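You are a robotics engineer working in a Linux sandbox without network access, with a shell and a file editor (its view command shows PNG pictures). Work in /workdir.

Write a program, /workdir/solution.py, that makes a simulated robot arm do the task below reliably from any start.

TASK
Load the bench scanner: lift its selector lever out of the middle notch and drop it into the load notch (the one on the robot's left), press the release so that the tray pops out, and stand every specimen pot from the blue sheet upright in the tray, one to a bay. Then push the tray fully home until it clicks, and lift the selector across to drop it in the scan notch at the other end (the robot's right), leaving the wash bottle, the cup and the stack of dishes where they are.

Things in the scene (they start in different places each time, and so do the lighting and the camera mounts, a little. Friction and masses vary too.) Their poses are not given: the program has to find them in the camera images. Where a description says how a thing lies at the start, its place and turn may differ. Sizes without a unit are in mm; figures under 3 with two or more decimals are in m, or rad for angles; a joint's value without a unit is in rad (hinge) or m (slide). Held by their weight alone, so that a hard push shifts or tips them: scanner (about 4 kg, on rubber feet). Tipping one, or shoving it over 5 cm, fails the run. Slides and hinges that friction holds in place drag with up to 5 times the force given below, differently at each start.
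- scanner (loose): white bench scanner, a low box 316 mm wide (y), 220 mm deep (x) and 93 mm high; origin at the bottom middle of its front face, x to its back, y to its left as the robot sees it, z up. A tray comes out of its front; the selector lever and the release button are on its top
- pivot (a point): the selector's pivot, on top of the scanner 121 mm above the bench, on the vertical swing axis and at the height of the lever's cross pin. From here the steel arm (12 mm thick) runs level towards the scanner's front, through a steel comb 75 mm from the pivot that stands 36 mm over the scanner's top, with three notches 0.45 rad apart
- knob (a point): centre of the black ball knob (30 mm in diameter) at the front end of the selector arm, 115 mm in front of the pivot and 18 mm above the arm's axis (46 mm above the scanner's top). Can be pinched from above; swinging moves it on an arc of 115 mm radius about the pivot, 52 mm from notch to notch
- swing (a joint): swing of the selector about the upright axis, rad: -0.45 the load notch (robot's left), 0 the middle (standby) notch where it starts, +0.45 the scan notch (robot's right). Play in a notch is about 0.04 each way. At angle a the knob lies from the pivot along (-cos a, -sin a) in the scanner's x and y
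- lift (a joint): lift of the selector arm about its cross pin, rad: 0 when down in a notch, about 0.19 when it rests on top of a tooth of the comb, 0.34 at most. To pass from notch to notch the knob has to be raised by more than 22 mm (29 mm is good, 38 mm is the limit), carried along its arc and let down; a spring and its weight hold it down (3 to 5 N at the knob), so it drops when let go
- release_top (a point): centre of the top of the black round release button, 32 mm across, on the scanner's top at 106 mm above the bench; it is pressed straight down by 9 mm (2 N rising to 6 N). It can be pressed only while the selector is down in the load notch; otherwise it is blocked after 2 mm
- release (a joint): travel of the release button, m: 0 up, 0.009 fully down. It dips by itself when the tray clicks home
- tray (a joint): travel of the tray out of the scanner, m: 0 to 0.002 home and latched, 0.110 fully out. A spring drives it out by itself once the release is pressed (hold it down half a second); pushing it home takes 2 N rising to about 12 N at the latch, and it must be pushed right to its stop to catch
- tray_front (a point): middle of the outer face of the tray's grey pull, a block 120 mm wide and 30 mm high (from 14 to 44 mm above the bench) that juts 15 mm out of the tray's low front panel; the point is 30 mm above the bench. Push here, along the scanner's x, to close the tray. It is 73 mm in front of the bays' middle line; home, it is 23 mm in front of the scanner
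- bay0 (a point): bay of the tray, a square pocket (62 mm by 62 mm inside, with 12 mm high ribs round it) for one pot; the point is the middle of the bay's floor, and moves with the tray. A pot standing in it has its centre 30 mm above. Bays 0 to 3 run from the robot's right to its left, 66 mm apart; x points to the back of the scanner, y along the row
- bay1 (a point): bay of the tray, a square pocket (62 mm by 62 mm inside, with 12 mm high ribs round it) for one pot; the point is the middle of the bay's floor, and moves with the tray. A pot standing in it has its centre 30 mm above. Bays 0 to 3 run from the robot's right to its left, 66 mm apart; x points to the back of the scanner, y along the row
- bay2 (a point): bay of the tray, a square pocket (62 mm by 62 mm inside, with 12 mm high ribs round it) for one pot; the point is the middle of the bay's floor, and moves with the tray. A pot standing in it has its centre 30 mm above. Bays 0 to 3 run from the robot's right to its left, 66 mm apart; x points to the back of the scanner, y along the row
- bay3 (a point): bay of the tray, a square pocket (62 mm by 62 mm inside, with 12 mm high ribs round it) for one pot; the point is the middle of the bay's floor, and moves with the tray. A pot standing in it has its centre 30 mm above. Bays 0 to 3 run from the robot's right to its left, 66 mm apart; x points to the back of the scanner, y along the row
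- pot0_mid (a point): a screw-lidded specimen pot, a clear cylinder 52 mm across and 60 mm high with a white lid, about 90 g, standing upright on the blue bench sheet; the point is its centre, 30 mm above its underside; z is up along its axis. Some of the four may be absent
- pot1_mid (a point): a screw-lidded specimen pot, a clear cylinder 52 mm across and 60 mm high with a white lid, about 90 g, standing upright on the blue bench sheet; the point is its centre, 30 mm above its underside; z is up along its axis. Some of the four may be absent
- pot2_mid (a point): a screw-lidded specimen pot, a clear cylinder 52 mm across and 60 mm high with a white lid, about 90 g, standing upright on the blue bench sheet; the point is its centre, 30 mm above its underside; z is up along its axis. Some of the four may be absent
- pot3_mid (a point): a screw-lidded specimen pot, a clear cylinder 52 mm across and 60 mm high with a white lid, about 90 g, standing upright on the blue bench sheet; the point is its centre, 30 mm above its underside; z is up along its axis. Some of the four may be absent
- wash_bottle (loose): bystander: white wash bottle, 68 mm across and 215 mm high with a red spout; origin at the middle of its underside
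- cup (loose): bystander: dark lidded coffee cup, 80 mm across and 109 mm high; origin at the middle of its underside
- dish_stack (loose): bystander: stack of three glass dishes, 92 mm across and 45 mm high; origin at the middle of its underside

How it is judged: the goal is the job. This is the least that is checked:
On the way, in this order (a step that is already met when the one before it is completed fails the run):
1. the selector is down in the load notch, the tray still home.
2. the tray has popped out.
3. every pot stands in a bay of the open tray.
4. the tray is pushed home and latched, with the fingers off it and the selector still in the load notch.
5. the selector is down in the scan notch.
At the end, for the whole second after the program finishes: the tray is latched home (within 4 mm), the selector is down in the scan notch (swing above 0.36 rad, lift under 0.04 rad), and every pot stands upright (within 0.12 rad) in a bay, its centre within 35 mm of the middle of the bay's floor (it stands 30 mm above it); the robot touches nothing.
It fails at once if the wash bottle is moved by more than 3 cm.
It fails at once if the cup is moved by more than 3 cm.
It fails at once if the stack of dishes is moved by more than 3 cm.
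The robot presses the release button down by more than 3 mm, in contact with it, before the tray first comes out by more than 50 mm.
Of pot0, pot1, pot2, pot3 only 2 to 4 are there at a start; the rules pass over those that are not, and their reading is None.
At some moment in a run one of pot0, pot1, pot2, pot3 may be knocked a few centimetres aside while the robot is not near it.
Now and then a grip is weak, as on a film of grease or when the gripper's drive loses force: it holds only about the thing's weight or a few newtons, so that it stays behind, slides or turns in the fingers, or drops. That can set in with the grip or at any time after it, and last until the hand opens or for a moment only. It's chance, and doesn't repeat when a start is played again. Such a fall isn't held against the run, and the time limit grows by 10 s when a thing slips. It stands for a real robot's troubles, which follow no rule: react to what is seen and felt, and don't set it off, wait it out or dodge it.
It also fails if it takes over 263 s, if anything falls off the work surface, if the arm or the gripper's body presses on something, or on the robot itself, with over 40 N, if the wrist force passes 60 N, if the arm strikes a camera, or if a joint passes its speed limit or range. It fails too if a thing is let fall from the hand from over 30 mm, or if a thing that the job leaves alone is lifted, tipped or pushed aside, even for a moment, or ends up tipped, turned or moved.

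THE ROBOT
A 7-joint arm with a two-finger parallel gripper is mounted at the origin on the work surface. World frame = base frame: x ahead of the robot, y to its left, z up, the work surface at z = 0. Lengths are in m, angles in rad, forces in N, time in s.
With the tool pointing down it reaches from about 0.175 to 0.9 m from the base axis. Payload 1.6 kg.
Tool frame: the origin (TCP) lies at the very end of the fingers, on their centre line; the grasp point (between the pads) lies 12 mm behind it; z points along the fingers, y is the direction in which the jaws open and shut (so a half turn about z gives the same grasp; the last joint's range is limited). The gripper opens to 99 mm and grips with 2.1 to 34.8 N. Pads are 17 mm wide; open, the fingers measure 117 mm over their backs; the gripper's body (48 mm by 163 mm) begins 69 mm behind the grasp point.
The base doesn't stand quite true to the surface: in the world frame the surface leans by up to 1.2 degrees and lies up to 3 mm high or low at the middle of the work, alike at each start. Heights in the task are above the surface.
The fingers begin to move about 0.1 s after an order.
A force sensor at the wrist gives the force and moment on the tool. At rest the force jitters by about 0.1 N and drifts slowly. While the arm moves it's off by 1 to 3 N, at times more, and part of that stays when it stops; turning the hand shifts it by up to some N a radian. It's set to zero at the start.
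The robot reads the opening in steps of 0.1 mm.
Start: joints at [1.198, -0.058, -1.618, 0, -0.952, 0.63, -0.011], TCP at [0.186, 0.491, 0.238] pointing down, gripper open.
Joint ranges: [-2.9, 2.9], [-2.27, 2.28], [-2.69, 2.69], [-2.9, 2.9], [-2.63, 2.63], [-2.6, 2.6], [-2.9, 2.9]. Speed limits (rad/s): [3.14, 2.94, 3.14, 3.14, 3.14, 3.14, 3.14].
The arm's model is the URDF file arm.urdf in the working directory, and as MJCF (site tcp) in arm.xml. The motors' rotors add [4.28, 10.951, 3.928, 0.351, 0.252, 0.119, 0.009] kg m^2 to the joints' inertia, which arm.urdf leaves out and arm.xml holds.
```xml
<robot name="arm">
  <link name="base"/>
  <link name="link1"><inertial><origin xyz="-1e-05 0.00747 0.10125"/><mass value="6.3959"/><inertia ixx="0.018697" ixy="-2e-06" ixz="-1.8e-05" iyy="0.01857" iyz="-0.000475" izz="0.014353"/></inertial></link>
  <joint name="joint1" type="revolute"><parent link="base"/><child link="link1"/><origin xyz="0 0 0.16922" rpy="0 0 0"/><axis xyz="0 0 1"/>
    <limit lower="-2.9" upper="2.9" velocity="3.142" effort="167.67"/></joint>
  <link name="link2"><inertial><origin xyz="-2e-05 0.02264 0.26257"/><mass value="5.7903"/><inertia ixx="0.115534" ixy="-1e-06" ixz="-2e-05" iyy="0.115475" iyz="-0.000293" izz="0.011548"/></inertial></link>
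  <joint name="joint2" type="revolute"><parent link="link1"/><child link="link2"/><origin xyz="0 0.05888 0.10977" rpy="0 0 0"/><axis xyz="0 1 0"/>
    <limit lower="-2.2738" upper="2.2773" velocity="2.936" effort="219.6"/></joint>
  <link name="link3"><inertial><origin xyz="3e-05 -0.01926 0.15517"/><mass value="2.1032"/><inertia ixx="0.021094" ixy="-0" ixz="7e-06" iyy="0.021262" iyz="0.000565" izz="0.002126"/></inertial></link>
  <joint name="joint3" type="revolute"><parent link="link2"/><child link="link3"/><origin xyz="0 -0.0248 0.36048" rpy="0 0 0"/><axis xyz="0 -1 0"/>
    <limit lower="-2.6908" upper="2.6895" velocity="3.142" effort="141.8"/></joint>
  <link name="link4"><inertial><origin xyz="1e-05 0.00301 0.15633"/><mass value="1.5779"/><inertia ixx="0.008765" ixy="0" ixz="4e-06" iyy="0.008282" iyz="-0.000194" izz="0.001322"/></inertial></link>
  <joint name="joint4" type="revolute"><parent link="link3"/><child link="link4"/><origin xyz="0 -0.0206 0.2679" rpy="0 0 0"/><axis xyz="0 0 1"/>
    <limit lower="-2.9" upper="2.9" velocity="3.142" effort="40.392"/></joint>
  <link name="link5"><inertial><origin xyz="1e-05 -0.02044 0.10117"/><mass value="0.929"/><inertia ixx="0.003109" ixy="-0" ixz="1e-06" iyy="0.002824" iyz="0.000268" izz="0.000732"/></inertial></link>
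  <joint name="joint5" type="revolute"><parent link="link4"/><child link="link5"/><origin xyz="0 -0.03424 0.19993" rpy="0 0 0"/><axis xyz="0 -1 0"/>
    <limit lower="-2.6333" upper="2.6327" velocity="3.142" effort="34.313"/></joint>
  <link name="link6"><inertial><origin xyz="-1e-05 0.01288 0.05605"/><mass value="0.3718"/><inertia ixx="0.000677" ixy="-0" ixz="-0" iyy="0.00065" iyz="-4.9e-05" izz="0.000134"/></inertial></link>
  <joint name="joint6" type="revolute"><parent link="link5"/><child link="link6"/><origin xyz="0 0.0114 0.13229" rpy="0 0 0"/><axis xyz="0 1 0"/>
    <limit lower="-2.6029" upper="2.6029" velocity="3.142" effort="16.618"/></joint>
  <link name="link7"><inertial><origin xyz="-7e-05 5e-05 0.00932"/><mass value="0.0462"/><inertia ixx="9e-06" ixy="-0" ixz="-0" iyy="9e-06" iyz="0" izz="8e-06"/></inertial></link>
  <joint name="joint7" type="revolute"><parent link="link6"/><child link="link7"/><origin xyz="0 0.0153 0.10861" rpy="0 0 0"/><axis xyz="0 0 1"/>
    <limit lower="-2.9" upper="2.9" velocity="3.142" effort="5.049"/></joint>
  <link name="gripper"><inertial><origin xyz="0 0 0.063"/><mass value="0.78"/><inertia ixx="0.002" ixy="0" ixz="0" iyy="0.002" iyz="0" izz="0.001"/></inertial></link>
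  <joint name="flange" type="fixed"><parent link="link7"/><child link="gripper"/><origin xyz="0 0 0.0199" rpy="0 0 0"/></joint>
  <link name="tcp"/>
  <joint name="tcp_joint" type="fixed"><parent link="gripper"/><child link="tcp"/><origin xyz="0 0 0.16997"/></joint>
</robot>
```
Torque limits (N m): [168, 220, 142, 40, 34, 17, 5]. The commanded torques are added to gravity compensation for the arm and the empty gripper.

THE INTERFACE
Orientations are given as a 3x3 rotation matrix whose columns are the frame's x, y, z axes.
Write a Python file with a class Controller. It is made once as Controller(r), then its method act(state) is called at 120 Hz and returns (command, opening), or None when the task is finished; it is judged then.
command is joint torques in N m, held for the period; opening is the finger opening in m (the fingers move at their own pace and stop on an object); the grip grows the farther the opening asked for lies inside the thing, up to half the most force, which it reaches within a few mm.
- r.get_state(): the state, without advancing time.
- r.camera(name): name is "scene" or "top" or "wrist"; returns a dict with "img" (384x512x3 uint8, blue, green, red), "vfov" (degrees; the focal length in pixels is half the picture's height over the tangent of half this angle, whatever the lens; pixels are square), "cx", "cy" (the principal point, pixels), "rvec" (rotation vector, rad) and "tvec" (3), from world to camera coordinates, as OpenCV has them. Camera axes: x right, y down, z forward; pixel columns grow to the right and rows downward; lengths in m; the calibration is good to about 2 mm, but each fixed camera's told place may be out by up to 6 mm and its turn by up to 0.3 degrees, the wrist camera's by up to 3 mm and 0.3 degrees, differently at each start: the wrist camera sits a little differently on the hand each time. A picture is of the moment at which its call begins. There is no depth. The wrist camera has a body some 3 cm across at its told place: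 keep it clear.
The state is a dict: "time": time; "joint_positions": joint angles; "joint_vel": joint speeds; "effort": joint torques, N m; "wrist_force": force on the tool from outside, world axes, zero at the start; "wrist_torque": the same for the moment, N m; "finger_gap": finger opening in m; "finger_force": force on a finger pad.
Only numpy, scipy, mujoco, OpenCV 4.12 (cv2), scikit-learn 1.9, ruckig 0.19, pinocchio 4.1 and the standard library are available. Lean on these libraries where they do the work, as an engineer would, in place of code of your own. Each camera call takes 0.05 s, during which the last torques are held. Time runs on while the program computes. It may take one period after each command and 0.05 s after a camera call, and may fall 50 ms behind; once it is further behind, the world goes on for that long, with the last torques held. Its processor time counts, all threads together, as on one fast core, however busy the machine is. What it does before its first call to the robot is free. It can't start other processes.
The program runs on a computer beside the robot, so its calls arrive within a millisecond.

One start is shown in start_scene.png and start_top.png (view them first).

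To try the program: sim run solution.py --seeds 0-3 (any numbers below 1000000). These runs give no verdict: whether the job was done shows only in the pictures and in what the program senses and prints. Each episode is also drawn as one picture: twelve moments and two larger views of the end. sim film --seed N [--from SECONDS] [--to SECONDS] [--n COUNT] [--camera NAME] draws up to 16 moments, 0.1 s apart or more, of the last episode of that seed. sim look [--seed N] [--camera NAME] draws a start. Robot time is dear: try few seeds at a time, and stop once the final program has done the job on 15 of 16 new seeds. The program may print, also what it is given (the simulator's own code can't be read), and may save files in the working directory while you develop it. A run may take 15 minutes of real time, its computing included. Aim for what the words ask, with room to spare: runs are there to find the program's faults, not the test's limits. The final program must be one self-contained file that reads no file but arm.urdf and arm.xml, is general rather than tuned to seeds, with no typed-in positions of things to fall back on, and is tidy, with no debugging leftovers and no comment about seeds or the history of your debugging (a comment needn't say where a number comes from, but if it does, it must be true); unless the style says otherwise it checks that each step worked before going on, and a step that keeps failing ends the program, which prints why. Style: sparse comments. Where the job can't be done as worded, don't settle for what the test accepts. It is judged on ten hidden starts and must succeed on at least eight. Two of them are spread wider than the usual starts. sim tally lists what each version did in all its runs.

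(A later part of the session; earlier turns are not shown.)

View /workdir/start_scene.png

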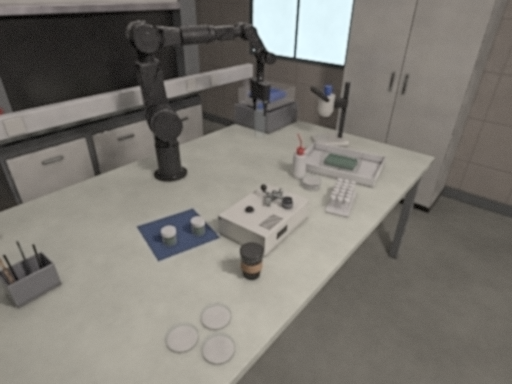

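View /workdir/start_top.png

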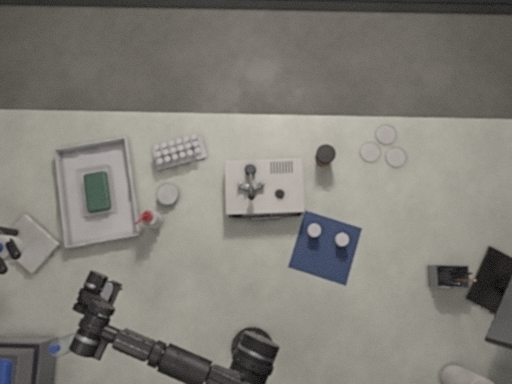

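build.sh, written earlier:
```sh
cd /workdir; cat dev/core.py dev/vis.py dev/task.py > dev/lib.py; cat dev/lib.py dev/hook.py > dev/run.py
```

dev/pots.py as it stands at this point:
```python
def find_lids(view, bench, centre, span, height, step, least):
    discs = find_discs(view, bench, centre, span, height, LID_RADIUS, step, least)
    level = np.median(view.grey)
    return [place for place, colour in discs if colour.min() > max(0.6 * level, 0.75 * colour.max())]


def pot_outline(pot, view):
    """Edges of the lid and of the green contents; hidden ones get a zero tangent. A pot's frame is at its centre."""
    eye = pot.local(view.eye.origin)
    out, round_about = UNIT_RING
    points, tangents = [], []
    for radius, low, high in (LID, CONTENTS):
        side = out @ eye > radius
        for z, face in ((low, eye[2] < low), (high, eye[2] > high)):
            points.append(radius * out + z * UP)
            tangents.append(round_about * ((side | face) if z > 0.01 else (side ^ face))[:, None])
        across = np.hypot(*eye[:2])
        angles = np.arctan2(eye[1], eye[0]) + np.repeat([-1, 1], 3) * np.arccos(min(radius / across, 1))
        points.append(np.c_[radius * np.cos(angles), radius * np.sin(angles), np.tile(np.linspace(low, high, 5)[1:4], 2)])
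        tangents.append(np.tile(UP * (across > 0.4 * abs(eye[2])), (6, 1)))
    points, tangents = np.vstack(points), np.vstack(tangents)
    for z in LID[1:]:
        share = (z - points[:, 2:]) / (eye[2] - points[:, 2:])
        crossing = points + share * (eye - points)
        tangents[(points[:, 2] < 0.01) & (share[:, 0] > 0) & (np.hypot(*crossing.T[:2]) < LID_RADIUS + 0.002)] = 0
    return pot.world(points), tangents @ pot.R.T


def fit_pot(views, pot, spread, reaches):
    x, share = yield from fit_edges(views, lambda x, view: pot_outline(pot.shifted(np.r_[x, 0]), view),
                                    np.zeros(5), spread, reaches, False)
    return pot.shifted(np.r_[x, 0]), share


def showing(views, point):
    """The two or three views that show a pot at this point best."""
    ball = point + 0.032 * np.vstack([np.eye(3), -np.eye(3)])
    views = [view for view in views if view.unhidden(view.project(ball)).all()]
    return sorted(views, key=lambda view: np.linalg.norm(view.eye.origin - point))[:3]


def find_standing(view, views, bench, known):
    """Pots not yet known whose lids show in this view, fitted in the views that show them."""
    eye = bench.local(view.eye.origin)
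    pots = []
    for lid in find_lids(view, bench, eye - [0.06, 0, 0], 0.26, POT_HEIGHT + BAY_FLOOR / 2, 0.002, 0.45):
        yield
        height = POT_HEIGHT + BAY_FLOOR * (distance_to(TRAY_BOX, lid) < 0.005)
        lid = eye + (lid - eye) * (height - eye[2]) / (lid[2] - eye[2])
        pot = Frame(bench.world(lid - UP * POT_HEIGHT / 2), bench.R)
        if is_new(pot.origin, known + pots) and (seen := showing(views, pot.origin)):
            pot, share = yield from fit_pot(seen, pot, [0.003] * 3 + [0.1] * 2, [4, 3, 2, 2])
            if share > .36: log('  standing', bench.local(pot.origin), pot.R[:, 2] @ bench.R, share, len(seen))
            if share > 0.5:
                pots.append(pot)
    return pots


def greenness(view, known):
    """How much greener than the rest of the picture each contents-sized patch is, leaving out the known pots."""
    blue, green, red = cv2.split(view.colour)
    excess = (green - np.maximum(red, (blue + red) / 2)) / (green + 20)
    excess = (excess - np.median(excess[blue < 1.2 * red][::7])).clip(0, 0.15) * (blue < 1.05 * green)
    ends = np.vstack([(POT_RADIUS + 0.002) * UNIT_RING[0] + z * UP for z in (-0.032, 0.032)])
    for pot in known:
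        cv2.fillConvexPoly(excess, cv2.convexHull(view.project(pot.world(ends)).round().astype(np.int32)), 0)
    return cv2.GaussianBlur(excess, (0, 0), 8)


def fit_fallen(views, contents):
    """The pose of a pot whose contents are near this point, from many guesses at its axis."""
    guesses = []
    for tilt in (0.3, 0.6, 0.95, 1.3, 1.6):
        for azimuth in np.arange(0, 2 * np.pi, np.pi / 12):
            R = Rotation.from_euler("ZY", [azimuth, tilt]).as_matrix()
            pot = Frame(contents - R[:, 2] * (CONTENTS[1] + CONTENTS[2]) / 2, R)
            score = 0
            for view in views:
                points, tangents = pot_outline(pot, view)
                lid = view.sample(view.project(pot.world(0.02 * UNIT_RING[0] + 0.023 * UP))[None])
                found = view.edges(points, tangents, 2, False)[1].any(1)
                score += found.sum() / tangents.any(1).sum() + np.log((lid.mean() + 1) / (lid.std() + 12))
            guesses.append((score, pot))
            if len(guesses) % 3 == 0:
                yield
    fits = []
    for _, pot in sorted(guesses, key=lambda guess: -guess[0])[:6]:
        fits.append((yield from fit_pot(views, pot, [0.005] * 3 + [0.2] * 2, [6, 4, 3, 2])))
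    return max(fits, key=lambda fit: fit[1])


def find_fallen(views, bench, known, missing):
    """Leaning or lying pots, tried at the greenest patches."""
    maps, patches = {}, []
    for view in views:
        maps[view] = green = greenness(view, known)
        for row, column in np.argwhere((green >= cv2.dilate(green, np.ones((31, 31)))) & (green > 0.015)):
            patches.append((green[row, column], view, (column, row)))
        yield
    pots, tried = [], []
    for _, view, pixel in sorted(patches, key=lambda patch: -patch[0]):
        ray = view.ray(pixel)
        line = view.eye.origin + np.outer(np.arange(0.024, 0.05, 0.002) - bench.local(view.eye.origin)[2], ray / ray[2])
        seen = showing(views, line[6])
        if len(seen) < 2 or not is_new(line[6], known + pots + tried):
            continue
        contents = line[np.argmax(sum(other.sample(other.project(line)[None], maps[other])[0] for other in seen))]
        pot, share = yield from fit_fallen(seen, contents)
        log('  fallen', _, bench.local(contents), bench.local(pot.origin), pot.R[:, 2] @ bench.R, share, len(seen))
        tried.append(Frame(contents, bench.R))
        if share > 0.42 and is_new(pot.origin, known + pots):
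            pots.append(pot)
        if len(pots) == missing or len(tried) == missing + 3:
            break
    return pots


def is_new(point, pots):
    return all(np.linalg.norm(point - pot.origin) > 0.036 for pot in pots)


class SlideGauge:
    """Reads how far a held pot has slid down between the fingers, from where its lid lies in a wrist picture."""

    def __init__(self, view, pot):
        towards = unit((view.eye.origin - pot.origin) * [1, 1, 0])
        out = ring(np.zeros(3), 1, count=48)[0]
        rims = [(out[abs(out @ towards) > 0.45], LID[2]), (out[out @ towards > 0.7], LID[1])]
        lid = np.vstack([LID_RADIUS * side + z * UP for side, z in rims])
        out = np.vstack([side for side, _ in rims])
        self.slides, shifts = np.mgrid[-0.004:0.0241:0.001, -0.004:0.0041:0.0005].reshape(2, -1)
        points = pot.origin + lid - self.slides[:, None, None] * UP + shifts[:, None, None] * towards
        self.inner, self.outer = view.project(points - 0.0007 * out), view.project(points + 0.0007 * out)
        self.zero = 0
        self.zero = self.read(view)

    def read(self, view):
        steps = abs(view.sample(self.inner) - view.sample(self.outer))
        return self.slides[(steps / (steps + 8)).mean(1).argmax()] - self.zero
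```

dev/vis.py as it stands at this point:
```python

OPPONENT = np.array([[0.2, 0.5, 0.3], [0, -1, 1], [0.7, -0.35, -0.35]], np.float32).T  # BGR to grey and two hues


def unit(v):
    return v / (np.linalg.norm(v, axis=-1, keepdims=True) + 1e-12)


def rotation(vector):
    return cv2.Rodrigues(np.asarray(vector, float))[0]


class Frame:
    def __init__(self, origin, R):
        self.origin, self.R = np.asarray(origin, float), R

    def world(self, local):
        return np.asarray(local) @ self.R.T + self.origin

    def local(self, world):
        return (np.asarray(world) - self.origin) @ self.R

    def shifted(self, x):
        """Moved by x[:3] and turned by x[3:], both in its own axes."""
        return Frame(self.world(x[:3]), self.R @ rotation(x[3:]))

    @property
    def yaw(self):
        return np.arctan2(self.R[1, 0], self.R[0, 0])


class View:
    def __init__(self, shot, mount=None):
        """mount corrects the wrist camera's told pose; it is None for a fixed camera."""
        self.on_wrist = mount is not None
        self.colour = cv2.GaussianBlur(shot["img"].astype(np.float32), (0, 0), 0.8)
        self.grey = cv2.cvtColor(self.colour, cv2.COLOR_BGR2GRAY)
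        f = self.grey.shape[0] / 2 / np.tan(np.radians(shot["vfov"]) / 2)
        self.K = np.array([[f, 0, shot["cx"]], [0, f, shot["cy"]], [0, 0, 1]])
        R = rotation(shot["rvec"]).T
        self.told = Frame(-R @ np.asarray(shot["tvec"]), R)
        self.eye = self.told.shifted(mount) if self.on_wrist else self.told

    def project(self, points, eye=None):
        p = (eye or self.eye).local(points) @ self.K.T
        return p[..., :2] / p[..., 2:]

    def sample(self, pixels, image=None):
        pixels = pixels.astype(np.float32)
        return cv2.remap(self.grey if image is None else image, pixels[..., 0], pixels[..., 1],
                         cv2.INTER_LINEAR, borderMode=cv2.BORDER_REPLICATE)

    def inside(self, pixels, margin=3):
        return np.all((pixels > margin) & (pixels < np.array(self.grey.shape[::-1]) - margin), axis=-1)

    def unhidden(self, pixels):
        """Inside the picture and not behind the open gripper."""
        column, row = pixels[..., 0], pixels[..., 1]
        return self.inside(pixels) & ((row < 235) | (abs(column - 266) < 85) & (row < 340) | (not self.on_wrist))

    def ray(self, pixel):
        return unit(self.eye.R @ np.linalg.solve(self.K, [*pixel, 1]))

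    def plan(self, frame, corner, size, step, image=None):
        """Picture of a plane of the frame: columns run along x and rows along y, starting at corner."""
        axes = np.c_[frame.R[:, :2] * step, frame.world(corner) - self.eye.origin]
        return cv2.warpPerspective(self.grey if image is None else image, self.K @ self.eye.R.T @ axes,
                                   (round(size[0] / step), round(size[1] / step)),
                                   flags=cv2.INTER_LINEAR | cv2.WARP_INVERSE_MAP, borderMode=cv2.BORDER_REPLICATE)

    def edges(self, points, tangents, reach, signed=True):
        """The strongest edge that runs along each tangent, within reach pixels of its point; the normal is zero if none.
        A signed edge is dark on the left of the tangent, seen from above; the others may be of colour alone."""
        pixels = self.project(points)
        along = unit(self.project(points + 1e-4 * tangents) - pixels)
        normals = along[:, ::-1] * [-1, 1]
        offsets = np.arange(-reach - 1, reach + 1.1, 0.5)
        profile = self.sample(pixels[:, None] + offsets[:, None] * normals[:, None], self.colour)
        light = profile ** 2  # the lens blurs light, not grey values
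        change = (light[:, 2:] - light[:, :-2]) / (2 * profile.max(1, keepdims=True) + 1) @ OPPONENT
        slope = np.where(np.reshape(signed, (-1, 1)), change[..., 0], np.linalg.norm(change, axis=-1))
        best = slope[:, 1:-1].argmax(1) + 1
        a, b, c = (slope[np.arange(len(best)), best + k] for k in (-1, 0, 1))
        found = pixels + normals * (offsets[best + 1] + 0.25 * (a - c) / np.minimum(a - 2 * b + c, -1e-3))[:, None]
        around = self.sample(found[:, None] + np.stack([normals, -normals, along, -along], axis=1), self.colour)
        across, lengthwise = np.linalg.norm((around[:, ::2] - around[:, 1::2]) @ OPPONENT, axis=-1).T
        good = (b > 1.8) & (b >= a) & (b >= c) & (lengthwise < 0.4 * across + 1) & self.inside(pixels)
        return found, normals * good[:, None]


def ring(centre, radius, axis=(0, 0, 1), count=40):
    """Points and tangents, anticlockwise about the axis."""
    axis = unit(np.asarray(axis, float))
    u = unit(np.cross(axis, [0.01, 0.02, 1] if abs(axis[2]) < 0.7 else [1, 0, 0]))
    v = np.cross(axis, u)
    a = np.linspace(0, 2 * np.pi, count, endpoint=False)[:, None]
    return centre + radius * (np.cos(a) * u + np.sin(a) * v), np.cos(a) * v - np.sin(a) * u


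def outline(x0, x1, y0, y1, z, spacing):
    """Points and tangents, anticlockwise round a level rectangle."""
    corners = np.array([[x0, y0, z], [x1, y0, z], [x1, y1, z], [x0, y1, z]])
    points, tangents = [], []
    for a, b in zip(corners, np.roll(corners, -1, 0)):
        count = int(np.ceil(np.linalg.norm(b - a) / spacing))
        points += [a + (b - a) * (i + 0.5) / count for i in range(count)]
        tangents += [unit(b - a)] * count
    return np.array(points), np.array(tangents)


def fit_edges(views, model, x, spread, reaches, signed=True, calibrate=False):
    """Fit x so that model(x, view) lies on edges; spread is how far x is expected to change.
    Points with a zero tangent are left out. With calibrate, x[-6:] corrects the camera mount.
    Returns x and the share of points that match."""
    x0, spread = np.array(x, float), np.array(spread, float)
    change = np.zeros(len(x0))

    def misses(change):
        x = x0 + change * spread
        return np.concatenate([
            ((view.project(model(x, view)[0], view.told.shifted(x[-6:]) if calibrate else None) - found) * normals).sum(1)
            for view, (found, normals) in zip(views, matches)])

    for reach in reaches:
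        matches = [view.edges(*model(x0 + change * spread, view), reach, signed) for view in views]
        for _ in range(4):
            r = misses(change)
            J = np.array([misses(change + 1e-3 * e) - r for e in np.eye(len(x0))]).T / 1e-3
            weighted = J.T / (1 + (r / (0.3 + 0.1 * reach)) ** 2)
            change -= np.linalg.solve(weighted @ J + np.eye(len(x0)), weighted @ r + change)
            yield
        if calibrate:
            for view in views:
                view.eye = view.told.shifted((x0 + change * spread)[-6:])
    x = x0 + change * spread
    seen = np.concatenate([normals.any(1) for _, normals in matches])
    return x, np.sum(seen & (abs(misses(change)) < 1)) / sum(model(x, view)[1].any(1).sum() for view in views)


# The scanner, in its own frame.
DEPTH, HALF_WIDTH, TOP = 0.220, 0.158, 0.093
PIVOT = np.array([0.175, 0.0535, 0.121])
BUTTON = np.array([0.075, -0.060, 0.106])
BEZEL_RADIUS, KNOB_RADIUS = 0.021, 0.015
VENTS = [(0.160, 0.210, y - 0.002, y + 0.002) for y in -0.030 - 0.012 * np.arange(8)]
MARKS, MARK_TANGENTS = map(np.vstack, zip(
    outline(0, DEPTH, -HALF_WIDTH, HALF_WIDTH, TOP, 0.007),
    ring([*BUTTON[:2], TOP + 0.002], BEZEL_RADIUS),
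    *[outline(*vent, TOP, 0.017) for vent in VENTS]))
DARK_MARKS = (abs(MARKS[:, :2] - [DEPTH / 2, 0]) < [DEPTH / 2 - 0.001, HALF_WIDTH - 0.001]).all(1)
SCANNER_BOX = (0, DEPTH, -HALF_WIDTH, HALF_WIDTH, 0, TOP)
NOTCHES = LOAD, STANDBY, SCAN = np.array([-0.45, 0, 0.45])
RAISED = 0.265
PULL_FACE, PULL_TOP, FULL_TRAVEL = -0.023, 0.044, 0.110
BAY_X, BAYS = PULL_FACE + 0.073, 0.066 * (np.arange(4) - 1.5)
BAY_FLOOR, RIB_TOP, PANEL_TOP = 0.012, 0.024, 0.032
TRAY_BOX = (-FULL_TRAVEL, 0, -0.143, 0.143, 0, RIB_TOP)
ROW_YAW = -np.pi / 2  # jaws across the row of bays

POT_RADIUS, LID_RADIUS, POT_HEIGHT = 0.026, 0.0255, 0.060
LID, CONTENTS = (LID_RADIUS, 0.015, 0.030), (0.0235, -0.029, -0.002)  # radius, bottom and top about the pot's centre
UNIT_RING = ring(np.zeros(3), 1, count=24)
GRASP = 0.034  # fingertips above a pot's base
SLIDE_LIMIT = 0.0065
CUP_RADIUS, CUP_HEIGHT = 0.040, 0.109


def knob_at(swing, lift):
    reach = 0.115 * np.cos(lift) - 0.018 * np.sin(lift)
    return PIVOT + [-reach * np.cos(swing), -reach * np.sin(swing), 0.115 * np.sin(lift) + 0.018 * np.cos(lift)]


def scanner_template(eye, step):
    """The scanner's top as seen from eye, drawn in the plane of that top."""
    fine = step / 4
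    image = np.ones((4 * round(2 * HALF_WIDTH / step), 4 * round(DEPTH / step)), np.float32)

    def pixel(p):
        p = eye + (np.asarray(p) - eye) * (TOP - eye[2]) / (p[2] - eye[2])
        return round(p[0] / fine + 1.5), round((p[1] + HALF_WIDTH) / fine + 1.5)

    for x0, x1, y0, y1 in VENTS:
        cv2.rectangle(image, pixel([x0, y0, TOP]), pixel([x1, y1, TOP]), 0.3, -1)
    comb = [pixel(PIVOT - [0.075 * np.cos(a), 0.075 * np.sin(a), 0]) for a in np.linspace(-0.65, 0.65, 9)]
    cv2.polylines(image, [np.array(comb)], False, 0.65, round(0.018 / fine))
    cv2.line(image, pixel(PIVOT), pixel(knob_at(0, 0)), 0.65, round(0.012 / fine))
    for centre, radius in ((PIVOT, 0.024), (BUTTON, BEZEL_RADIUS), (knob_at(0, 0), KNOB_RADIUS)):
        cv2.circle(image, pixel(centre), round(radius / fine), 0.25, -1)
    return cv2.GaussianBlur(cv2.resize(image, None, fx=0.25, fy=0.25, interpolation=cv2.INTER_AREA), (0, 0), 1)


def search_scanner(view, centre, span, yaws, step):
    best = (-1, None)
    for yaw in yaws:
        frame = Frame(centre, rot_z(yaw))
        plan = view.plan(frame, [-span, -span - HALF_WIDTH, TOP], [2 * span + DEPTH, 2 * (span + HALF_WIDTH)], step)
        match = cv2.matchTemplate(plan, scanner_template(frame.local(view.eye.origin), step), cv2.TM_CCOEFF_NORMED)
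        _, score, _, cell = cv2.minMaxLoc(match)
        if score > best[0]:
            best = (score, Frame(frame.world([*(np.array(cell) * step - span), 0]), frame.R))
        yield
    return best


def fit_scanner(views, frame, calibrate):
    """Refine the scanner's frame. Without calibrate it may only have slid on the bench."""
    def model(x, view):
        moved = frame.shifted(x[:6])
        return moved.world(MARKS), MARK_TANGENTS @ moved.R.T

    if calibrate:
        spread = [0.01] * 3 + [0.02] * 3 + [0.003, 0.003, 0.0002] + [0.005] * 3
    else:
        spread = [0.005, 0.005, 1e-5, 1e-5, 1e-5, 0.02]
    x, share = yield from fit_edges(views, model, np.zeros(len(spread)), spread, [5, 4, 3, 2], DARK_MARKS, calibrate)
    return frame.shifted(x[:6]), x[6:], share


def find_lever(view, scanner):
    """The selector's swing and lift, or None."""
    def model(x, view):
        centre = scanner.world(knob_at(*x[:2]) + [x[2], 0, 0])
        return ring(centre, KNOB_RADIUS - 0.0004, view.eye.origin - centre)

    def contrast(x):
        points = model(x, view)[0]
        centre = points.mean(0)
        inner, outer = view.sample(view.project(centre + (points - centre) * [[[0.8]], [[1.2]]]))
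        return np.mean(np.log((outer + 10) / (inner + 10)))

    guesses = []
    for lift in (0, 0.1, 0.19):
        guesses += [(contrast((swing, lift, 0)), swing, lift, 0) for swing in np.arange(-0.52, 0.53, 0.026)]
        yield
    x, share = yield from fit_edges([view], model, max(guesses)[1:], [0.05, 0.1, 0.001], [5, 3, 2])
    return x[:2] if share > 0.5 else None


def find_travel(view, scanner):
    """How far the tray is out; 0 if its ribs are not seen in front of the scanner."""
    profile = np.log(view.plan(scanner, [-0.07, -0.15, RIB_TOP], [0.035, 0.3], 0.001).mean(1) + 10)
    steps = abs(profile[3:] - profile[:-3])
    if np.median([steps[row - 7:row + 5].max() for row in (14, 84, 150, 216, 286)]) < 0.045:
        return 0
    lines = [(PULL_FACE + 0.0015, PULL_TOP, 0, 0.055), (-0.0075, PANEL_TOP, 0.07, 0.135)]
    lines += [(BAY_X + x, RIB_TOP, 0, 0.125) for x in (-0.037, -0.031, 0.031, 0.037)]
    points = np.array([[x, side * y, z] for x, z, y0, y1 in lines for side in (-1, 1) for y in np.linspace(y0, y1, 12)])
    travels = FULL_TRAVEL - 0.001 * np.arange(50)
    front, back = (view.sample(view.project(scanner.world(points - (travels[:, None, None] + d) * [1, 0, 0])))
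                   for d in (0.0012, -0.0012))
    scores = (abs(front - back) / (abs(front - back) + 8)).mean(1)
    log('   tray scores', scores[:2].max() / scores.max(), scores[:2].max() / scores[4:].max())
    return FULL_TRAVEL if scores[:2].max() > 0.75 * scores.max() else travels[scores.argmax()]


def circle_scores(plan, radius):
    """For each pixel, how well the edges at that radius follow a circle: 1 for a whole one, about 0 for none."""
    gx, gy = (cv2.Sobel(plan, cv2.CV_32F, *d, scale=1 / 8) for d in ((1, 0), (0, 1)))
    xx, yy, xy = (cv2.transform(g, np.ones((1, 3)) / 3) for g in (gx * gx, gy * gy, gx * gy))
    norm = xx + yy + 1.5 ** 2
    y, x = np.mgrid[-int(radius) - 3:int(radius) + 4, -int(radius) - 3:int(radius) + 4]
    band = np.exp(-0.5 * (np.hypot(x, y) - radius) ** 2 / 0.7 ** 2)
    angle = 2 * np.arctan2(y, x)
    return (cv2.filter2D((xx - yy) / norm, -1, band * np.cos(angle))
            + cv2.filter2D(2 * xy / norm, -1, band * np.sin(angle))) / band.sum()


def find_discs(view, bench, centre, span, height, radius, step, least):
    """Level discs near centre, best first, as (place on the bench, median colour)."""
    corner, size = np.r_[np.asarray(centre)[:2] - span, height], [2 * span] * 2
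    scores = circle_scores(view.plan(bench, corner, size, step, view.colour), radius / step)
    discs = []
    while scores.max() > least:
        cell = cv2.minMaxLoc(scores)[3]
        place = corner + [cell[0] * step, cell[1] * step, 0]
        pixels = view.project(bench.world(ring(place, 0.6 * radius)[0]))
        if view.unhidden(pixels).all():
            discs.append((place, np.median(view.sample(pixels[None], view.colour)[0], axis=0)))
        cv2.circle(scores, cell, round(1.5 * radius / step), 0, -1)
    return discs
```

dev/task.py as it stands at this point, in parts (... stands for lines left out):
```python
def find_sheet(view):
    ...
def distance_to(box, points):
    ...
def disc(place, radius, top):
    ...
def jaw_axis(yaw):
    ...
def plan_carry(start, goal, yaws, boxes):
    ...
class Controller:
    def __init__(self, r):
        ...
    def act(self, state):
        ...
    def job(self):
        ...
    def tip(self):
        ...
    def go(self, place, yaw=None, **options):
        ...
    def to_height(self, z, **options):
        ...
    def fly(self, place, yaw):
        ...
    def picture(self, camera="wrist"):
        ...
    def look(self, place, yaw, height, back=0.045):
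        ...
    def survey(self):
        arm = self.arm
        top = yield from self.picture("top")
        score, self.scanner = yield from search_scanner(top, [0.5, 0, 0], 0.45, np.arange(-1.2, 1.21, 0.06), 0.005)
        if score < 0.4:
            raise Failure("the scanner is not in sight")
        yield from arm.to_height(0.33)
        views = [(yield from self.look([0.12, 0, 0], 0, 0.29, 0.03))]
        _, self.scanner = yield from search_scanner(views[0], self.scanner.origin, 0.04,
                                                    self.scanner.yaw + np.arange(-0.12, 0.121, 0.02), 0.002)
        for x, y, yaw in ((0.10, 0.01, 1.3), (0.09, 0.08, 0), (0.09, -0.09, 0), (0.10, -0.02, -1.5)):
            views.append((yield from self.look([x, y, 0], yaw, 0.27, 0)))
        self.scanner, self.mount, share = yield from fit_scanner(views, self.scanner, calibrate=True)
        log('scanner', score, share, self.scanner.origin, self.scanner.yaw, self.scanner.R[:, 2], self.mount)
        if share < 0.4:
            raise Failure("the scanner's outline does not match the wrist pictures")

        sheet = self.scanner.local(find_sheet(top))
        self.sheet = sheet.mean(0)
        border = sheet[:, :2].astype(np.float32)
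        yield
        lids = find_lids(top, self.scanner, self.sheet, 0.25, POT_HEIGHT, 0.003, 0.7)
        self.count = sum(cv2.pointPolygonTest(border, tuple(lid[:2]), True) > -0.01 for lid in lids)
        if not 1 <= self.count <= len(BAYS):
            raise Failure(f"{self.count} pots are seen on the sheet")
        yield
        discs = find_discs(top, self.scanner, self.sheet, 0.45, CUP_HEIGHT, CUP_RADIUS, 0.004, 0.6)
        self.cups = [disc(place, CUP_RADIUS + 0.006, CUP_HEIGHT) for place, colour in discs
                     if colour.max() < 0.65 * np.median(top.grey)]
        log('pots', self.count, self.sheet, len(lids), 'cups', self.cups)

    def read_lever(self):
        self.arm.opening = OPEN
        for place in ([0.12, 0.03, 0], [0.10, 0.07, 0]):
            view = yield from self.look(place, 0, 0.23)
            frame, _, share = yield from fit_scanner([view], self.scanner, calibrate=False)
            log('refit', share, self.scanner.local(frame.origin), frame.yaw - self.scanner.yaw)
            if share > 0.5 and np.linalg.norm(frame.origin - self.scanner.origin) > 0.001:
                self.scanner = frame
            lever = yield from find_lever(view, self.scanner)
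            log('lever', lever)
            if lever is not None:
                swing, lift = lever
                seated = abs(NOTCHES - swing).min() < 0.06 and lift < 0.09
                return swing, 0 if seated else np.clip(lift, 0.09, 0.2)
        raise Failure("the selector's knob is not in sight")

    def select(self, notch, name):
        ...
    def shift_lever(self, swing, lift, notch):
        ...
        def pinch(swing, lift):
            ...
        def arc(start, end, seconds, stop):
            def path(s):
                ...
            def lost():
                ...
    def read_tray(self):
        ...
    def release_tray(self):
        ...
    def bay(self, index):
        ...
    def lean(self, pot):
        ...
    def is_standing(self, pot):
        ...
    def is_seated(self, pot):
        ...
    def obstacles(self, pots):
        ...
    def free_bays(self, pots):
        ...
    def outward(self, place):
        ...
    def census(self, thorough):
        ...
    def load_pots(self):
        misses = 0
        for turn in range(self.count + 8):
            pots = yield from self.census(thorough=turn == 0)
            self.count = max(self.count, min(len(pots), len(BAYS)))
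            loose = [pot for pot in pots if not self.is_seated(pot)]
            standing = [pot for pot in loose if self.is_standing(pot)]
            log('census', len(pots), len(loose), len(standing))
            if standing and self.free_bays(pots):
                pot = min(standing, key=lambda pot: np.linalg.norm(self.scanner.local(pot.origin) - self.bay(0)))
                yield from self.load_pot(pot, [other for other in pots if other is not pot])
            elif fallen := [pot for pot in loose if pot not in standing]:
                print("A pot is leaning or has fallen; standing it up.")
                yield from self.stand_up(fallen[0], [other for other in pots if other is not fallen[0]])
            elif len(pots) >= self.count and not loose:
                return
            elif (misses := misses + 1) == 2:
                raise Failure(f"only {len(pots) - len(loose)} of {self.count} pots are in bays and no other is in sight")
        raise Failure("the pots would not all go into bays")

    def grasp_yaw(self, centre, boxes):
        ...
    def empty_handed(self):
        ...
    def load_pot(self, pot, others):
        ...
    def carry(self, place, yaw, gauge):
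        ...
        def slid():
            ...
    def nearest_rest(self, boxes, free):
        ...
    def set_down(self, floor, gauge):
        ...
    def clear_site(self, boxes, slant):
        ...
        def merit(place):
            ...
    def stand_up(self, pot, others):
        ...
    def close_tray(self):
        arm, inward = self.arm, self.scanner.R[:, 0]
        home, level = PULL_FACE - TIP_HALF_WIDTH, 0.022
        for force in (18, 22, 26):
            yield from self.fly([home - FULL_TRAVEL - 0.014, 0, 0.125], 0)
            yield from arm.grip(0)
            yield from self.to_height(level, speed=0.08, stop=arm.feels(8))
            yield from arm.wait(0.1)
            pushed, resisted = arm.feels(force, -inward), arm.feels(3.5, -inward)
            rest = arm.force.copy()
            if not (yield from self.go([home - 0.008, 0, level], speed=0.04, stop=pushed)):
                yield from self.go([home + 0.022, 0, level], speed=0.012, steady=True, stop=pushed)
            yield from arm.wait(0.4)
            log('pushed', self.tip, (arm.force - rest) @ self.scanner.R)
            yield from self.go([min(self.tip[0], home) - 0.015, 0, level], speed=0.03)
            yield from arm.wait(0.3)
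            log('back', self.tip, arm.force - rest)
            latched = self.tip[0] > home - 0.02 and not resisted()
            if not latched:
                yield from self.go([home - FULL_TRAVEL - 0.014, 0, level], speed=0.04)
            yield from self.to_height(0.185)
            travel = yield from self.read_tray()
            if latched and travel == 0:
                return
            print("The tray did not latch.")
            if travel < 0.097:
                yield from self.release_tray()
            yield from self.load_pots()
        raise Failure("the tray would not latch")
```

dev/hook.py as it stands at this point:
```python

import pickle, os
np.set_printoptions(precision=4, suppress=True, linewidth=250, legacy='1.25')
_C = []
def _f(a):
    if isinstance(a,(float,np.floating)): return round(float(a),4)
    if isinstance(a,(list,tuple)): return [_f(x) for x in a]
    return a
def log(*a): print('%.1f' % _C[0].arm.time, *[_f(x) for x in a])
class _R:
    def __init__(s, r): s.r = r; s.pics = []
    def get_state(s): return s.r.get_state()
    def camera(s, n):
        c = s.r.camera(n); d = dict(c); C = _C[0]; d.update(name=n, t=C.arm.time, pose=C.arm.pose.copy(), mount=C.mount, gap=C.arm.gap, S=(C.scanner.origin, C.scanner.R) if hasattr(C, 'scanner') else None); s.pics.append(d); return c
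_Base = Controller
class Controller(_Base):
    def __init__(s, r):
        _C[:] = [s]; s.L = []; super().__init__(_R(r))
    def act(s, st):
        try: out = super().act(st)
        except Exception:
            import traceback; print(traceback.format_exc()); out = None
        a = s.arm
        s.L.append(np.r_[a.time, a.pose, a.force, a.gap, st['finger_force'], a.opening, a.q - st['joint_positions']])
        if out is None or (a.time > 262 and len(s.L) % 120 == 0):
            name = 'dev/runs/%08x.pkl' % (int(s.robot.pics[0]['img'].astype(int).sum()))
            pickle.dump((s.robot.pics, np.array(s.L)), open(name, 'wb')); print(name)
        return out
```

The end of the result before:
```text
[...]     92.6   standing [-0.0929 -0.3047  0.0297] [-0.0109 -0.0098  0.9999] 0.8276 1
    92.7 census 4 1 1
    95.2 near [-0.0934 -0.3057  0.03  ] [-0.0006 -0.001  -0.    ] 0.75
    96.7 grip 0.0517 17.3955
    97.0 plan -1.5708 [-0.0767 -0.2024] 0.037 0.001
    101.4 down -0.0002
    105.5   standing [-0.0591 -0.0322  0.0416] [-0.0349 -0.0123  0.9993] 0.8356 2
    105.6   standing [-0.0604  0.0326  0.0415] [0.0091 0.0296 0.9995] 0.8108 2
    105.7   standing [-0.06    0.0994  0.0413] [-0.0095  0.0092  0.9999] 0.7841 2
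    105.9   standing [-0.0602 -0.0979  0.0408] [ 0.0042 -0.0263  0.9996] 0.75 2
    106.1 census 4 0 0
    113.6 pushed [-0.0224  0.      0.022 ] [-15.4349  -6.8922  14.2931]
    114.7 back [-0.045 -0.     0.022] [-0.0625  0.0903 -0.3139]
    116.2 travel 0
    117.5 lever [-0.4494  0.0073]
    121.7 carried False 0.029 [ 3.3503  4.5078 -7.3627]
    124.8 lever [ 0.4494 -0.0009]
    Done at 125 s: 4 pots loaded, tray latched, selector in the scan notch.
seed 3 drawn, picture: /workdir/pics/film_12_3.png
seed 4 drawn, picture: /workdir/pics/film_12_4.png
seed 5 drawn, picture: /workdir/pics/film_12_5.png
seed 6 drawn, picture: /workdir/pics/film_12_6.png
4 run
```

```bash
cd /workdir && python - <<'E'
s=open('dev/pots.py').read()
s=s.replace("share > 0.5:","share > 0.52:")
s=s.replace("if is_new(pot.origin, known + pots) and (seen := showing(views, pot.origin)):","if lid[1] < LEFT_LIMIT and is_new(pot.origin, known + pots) and (seen := showing(views, pot.origin)):")
s=s.replace("if len(seen) < 2 or not is_new(line[6], known + pots + tried):","if len(seen) < 2 or bench.local(line[6])[1] > LEFT_LIMIT or not is_new(line[6], known + pots + tried):")
open('dev/pots.py','w').write(s)
s=open('dev/vis.py').read().replace("SLIDE_LIMIT =","LEFT_LIMIT = HALF_WIDTH  # nothing to the left of the scanner is taken for a pot\nSLIDE_LIMIT ="); open('dev/vis.py','w').write(s)
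s=open('dev/task.py').read()
s=s.replace("            self.count = max(self.count, min(len(pots), len(BAYS)))\n","")
s=s.replace("pots = yield from self.census(thorough=turn == 0)","pots = yield from self.census(thorough=turn == 0)")
s=s.replace("            log('census'","""            if turn == 0:
                self.count = max(self.count, sum(self.on_sheet(self.scanner.local(pot.origin)) for pot in standing))
            log('census'""")
s=s.replace('''        self.sheet = sheet.mean(0)
        border = sheet[:, :2].astype(np.float32)
''','''        self.sheet, self.sheet_border = sheet.mean(0), sheet[:, :2].astype(np.float32)
''').replace("sum(cv2.pointPolygonTest(border, tuple(lid[:2]), True) > -0.01 for lid in lids)","sum(map(self.on_sheet, lids))")
s=s.replace("    def read_lever(self):","    def on_sheet(self, place):\n        return cv2.pointPolygonTest(self.sheet_border, tuple(place[:2]), True) > -0.01\n\n    def read_lever(self):")
s=s.replace("yield from arm.wait(0.4)\n            log('pushed'","yield from arm.wait(0.3)\n            log('pushed'")
open('dev/task.py','w').write(s)
s=open('dev/hook.py').read()
s=s.replace("; s.pics.append(d); return c","\n        if abs(C.arm.gap-.0517)>.002 or not C.arm.qd.any(): s.pics.append(d)\n        return c").replace("pickle.dump((s.robot.pics,","pickle.dump((s.robot.pics[:90],")
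open('dev/hook.py','w').write(s)
E
sh dev/build.sh
cat > dev/stage.py <<'E'

def _stage(self):
    arm=self.arm
    yield from self.survey()
    yield from self.select(LOAD, "load")
    yield from self.release_tray()
    pots=yield from self.census(False)
    lids=sorted([self.scanner.local(p.origin) for p in pots],key=lambda l:-l[1])
    def pick(lid,yaw,tilt=0):
        arm.opening=.08
        yield from self.fly(lid+[0,0,.1],yaw)
        yield from self.go(lid+[0,0,.08],yaw,tilt=tilt); yield from self.to_height(GRASP); yield from arm.grip(.04); yield from self.to_height(.125)
    def put(p,yaw,tilt):
        yield from self.go([*p,.125],yaw,tilt=tilt); yield from self.to_height(.09); yield from self.to_height(.015,speed=.03,steady=True,stop=arm.feels(2.5,UP)); yield from arm.grip(.075); yield from arm.wait(.6)
        yield from self.to_height(.14); yield from self.go(self.tip+[0,0,.06],tilt=0)
    for lid,(t0,p,yaw,t1) in zip(lids,STAGE):
        yield from pick(lid,ROW_YAW,t0); yield from put(p if p else lid[:2],yaw,t1)
    log('STAGED')
    yield from self.load_pots()
    log('LOADED')
_Base.job=_stage
E
(cat dev/run.py dev/stage.py; echo "STAGE=[(0,(-.058,.016),ROW_YAW,0),(0,(-.2,-.16),ROW_YAW,0)]") > dev/run_s.py; sim run dev/run_s.py --seeds 5 > dev/o.txt;  (cat dev/run.py dev/stage.py; echo "STAGE=[(.45,(-.2,-.16),-.6,-.55),(.45,None,-2.2,-.55)]") > dev/run_s.py; sim run dev/run_s.py --seeds 1 >> dev/o.txt; grep -v "carry False\|pinch\|refit\|lever" dev/o.txt
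```

```text
seed 5: ran (78.28 s)
  peaks (forces smoothed over 0.04 s; joint_speed as a share of its limit): {'wrist_N': 15.99, 'joint_speed': 0.63}
  printed:
    10.5 scanner 0.8484 0.7792 [ 0.5996  0.0757 -0.0015] -0.1069 [ 0.0002 -0.0019  1.    ] [-0.0001  0.0024  0.     -0.0025 -0.0017 -0.0025]
    10.5 pots 2 [ 0.0244 -0.3881  0.0023] 2 cups [[0.1904, 0.1904, -0.3301, -0.3301, 0.046, 0.109]]
    16.1 carried False 0.029 [-0.5195 -0.138  -4.0821]
    22.6 pressed [ 0.075  -0.06    0.0976] [ 0.8028 -2.9224 11.4656]
    25.3    tray scores 1.0 1.0737
    25.3 travel 0.11
    29.6   standing [-0.0044 -0.313   0.0301] [0.0159 0.0001 0.9999] 1.0 1
    30.8   standing [ 0.0898 -0.3308  0.0292] [-0.0159 -0.0361  0.9992] 0.7568 1
    48.9 STAGED
    52.0   standing [-0.0588  0.0367  0.043 ] [0.0289 0.0506 0.9983] 0.6892 2
    52.5   standing [-0.2002 -0.1611  0.0301] [-0.0072 -0.0158  0.9998] 0.7778 1
    56.0 census 2 1 1
    58.5 near [-0.2003 -0.1618  0.03  ] [-0.0001 -0.0007 -0.    ] 0.0455
    A pot is not where it was; looking again.
    61.9   standing [-0.0596  0.0374  0.0428] [0.0592 0.0237 0.998 ] 0.7123 2
    62.5   standing [-0.1784 -0.1972  0.0311] [-0.0083 -0.0125  0.9999] 0.6964 1
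    63.0 census 2 1 1
    65.4 near [-0.1784 -0.1976  0.03  ] [ 0.0001 -0.0003 -0.    ] 0.4545
    67.0 grip 0.0517 17.3949
    67.2 plan -1.5708 [-0.08 -0.18] 0.037 -0.001
    72.2 down -0.0013
    76.2   standing [-0.0595  0.0374  0.0425] [0.0547 0.0215 0.9983] 0.6712 2
    76.4   standing [-0.06   -0.0328  0.0424] [ 0.0073 -0.0059  1.    ] 0.8611 2
    77.0 census 2 0 0
    77.0 LOADED
    dev/runs/04720836.pkl
seed 5 drawn, picture: /workdir/pics/film_13_5.png
1 run
seed 1: ran (210.36 s)
  peaks (forces smoothed over 0.04 s; joint_speed as a share of its limit): {'wrist_N': 15.75, 'joint_speed': 0.58}
  printed:
    10.3 scanner 0.8096 0.7815 [ 0.5904  0.0866 -0.    ] 0.2243 [ 0.0044 -0.0039  1.    ] [ 0.0027 -0.0006 -0.     -0.0006 -0.0012  0.0014]
    10.3 pots 3 [-0.0849 -0.3637  0.0015] 3 cups [[0.0851, 0.0851, -0.3617, -0.3617, 0.046, 0.109]]
    15.9 carried False 0.029 [-5.9743  1.1542 -3.9921]
    22.5 pressed [ 0.075  -0.06    0.0964] [-2.5892 -1.2142 11.6381]
    25.2    tray scores 1.0 1.126
    25.2 travel 0.11
    27.1   standing [-0.0563  0.0912  0.0427] [-0.0107  0.0175  0.9998] 0.3605 2
    28.2   standing [-0.1241 -0.3117  0.0312] [0.0301 0.0879 0.9957] 0.4464 1
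    29.6   standing [-0.126  -0.3166  0.0308] [ 0.     -0.0116  0.9999] 0.8372 2
    29.7   standing [-0.1553 -0.4174  0.0306] [-0.0075 -0.0101  0.9999] 0.8261 1
    30.8   standing [-0.0264 -0.3222  0.0293] [ 0.0009 -0.0318  0.9995] 0.8438 1
    53.3 STAGED
    59.7   standing [-0.1553 -0.4173  0.0308] [-0.0056 -0.01    0.9999] 0.7826 1
    62.9   fallen 0.113 [-0.0236 -0.3229  0.0493] [-0.032  -0.3331  0.0487] [-0.5983 -0.7993  0.056 ] 0.2587 2
    64.1   fallen 0.0974 [-0.1632  0.0109  0.0313] [-0.1754  0.0224  0.029 ] [-0.769   0.5807  0.2673] 0.2587 2
    65.2   fallen 0.0278 [-0.0737 -0.0824  0.027 ] [-0.0865 -0.0835  0.03  ] [-0.9921 -0.0241  0.1232] 0.2196 3
    66.3   fallen 0.027 [-0.0601 -0.0357  0.0243] [-0.0599 -0.0311  0.0393] [0.1185 0.1929 0.974 ] 0.3382 2
    67.5   fallen 0.0267 [-0.0557  0.0917  0.0232] [-0.0561  0.0723  0.0313] [ 0.0123 -0.9991  0.0406] 0.381 2
    75.6   fallen 0.113 [-0.0236 -0.3229  0.0493] [-0.0331 -0.3329  0.0333] [-0.6021 -0.7974  0.0401] 0.25 3
    76.8   fallen 0.1088 [-0.1584  0.0077  0.0481] [-0.1686  0.0158  0.0516] [-0.6681  0.6709  0.3217] 0.2049 3
    77.9   fallen 0.0278 [-0.0737 -0.0824  0.027 ] [-0.0865 -0.0835  0.03  ] [-0.9921 -0.0241  0.1232] 0.2196 3
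    79.0   fallen 0.0276 [-0.0714  0.0198  0.0245] [-0.0539  0.0186  0.0276] [0.9996 0.0204 0.0196] 0.3217 2
    80.2   fallen 0.0271 [-0.0641  0.0951  0.0242] [-0.0468  0.0963  0.0167] [ 0.9997 -0.0186  0.0155] 0.4792 2
    80.2 census 2 2 1
    83.0 near [-0.1559 -0.4173  0.03  ] [-0.0007  0.      0.    ] 0.6977
    84.5 grip 0.0517 17.3974
    84.8 plan -1.5708 [-0.108  -0.1922] 0.0647 -0.002
    94.1 down -0.0016
    98.2   standing [-0.0602  0.0321  0.0412] [-0.0001  0.0297  0.9996] 0.76 2
    103.7   fallen 0.113 [-0.0236 -0.3229  0.0493] [-0.0318 -0.3166  0.0491] [-0.7306  0.6423  0.2319] 0.2385 2
    104.9   fallen 0.0978 [-0.1633  0.011   0.0313] [-0.1703  0.0009  0.0356] [-0.4958 -0.8676  0.0375] 0.2657 2
    106.0   fallen 0.0276 [-0.0647 -0.0869  0.035 ] [-0.0474 -0.0858  0.0426] [ 0.998   0.0166 -0.0604] 0.3333 2
    107.1   fallen 0.027 [-0.0653  0.1038  0.0471] [-0.0642  0.1187  0.0514] [0.0171 0.9708 0.2391] 0.3636 2
    108.3   fallen 0.0269 [-0.0658 -0.0465  0.0243] [-0.0489 -0.0449  0.0244] [ 0.9983 -0.0046  0.0581] 0.3023 2
    116.4   fallen 0.113 [-0.0236 -0.3229  0.0493] [-0.0326 -0.333   0.0333] [-0.5846 -0.81    0.0465] 0.2593 3
    117.5   fallen 0.1085 [-0.1584  0.0076  0.0481] [-0.1686  0.0163  0.0509] [-0.6726  0.6553  0.3438] 0.1854 3
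    118.7   fallen 0.0282 [-0.0642 -0.0395  0.0248] [-0.0827 -0.0367  0.0274] [-0.9573 -0.055   0.2837] 0.4266 2
    119.8   fallen 0.0276 [-0.0647 -0.0869  0.035 ] [-0.0474 -0.0858  0.0426] [ 0.998   0.0166 -0.0604] 0.3333 2
    120.9   fallen 0.0271 [-0.069   0.0877  0.0482] [-0.0545  0.089   0.0528] [ 0.9936  0.0424 -0.105 ] 0.3681 2
    120.9 census 2 1 0
    A pot is leaning or has fallen; standing it up.
    122.9 close look [-0.0822 -0.0369  0.0306] [-0.9658 -0.0084  0.2591] 0.4394
    128.2 taken [-0.0027 -0.0008  0.0111] 0.04 -2.8621 1.3087
    134.8   standing [-0.06    0.0321  0.0413] [0.0055 0.0301 0.9995] 0.7467 2
    140.4   fallen 0.1119 [-0.0236 -0.323   0.0493] [-0.0324 -0.333   0.0388] [-0.5854 -0.8091 -0.0515] 0.2652 2
    141.6   fallen 0.0976 [-0.1632  0.012   0.0312] [-0.1702  0.0011  0.0359] [-0.4951 -0.8681  0.0362] 0.2937 2
    142.7   fallen 0.0289 [-0.0549 -0.0914  0.0471] [-0.0406 -0.0907  0.0573] [0.9993 0.0359 0.0098] 0.3846 2
    143.8   fallen 0.0271 [-0.0482 -0.0486  0.0229] [-0.0519 -0.0459  0.0345] [-0.259   0.22    0.9405] 0.2812 2
    144.9   fallen 0.0265 [-0.0594  0.1049  0.0472] [-0.0552  0.1188  0.0505] [0.0075 0.9706 0.2407] 0.3636 2
    153.1   fallen 0.1119 [-0.0236 -0.323   0.0493] [-0.0329 -0.3329  0.0328] [-0.5926 -0.8044  0.0417] 0.287 3
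    154.2   fallen 0.1096 [-0.1584  0.0077  0.0481] [-0.1686  0.0162  0.0528] [-0.6782  0.6531  0.3369] 0.2 3
    155.3   fallen 0.0289 [-0.0549 -0.0914  0.0471] [-0.0406 -0.0907  0.0573] [0.9993 0.0359 0.0098] 0.3846 2
    156.5   fallen 0.0286 [-0.0679 -0.0337  0.0428] [-0.0806 -0.0366  0.048 ] [-0.9866 -0.0027 -0.1631] 0.3427 2
    157.6   fallen 0.0273 [-0.0661  0.0988  0.0342] [-0.0464  0.0967  0.0385] [ 1.      0.0038 -0.0046] 0.5 2
    157.6 census 2 1 0
    A pot is leaning or has fallen; standing it up.
    159.7 close look [-0.0459  0.096   0.0296] [ 0.9991 -0.0312 -0.0272] 0.3106
    161.5   standing [-0.0598  0.0321  0.0413] [0.0006 0.0264 0.9997] 0.76 2
    166.9   fallen 0.1132 [-0.0237 -0.3229  0.0493] [-0.0322 -0.3331  0.0461] [-0.6016 -0.7958  0.0692] 0.2361 2
    168.1   fallen 0.0979 [-0.1633  0.0109  0.0313] [-0.1697  0.0003  0.0382] [-0.4734 -0.8808 -0.0005] 0.2238 2
    169.2   fallen 0.0282 [-0.0658 -0.086   0.037 ] [-0.0474 -0.0829  0.0413] [ 0.9981  0.019  -0.0586] 0.3953 2
    170.3   fallen 0.0267 [-0.0565  0.1014  0.0472] [-0.0556  0.1188  0.0506] [0.0089 0.9713 0.2376] 0.3846 2
    171.5   fallen 0.0266 [-0.0479 -0.0271  0.0458] [-0.0332 -0.0265  0.0504] [ 0.9993  0.0003 -0.0375] 0.3986 2
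    179.6   fallen 0.1132 [-0.0237 -0.3229  0.0493] [-0.0331 -0.3328  0.0336] [-0.6028 -0.7968  0.0424] 0.25 3
    180.7   fallen 0.1086 [-0.1584  0.0068  0.0481] [-0.1682  0.0156  0.0498] [-0.678   0.669   0.3044] 0.2282 3
    181.8   fallen 0.0286 [-0.0642 -0.0242  0.0248] [-0.0804 -0.0264  0.0299] [-0.922  -0.0611  0.3822] 0.2937 2
    183.0   fallen 0.0282 [-0.0658 -0.086   0.037 ] [-0.0474 -0.0829  0.0413] [ 0.9981  0.019  -0.0586] 0.3953 2
    184.1   fallen 0.0267 [-0.0565  0.1014  0.0472] [-0.0556  0.1188  0.0506] [0.0089 0.9713 0.2376] 0.3846 2
    184.1 census 1 0 0
    186.2   standing [-0.0599  0.0321  0.0414] [0.0024 0.0275 0.9996] 0.7333 2
    191.9   fallen 0.113 [-0.0237 -0.3229  0.0493] [-0.0322 -0.3325  0.045 ] [-0.6027 -0.7963  0.0522] 0.2292 2
    193.0   fallen 0.0981 [-0.1639  0.0113  0.0292] [-0.1776  0.0207  0.0264] [-0.7353  0.6308  0.2478] 0.2797 2
    194.1   fallen 0.0279 [-0.0649 -0.0861  0.037 ] [-0.0474 -0.0828  0.0412] [ 0.9982  0.0189 -0.0576] 0.3798 2
    195.3   fallen 0.0272 [-0.0537 -0.0352  0.0478] [-0.0537 -0.046   0.0627] [ 0.0382 -0.8846  0.4649] 0.3134 2
    196.4   fallen 0.0269 [-0.0735  0.1079  0.0451] [-0.0676  0.1187  0.0508] [0.0169 0.9718 0.2352] 0.3497 2
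    204.5   fallen 0.113 [-0.0237 -0.3229  0.0493] [-0.0327 -0.3331  0.0327] [-0.5774 -0.8151  0.0465] 0.2546 3
    205.7   fallen 0.1102 [-0.1584  0.0068  0.0481] [-0.1681  0.0156  0.0513] [-0.6805  0.6634  0.3112] 0.2233 3
    206.8   fallen 0.0284 [-0.0642 -0.0293  0.0248] [-0.0598 -0.0283  0.0415] [0.132  0.3095 0.9417] 0.4074 2
    207.9   fallen 0.0279 [-0.0649 -0.0861  0.037 ] [-0.0474 -0.0828  0.0412] [ 0.9982  0.0189 -0.0576] 0.3798 2
    209.1   fallen 0.027 [-0.0732  0.0973  0.0242] [-0.0584  0.0934  0.0172] [ 0.9716 -0.234  -0.0338] 0.374 2
    209.1 census 1 0 0
    Stopped at 209 s: only 1 of 3 pots are in bays and no other is in sight.
    dev/runs/04962c89.pkl
seed 1 drawn, picture: /workdir/pics/film_14_1.png
1 run
```

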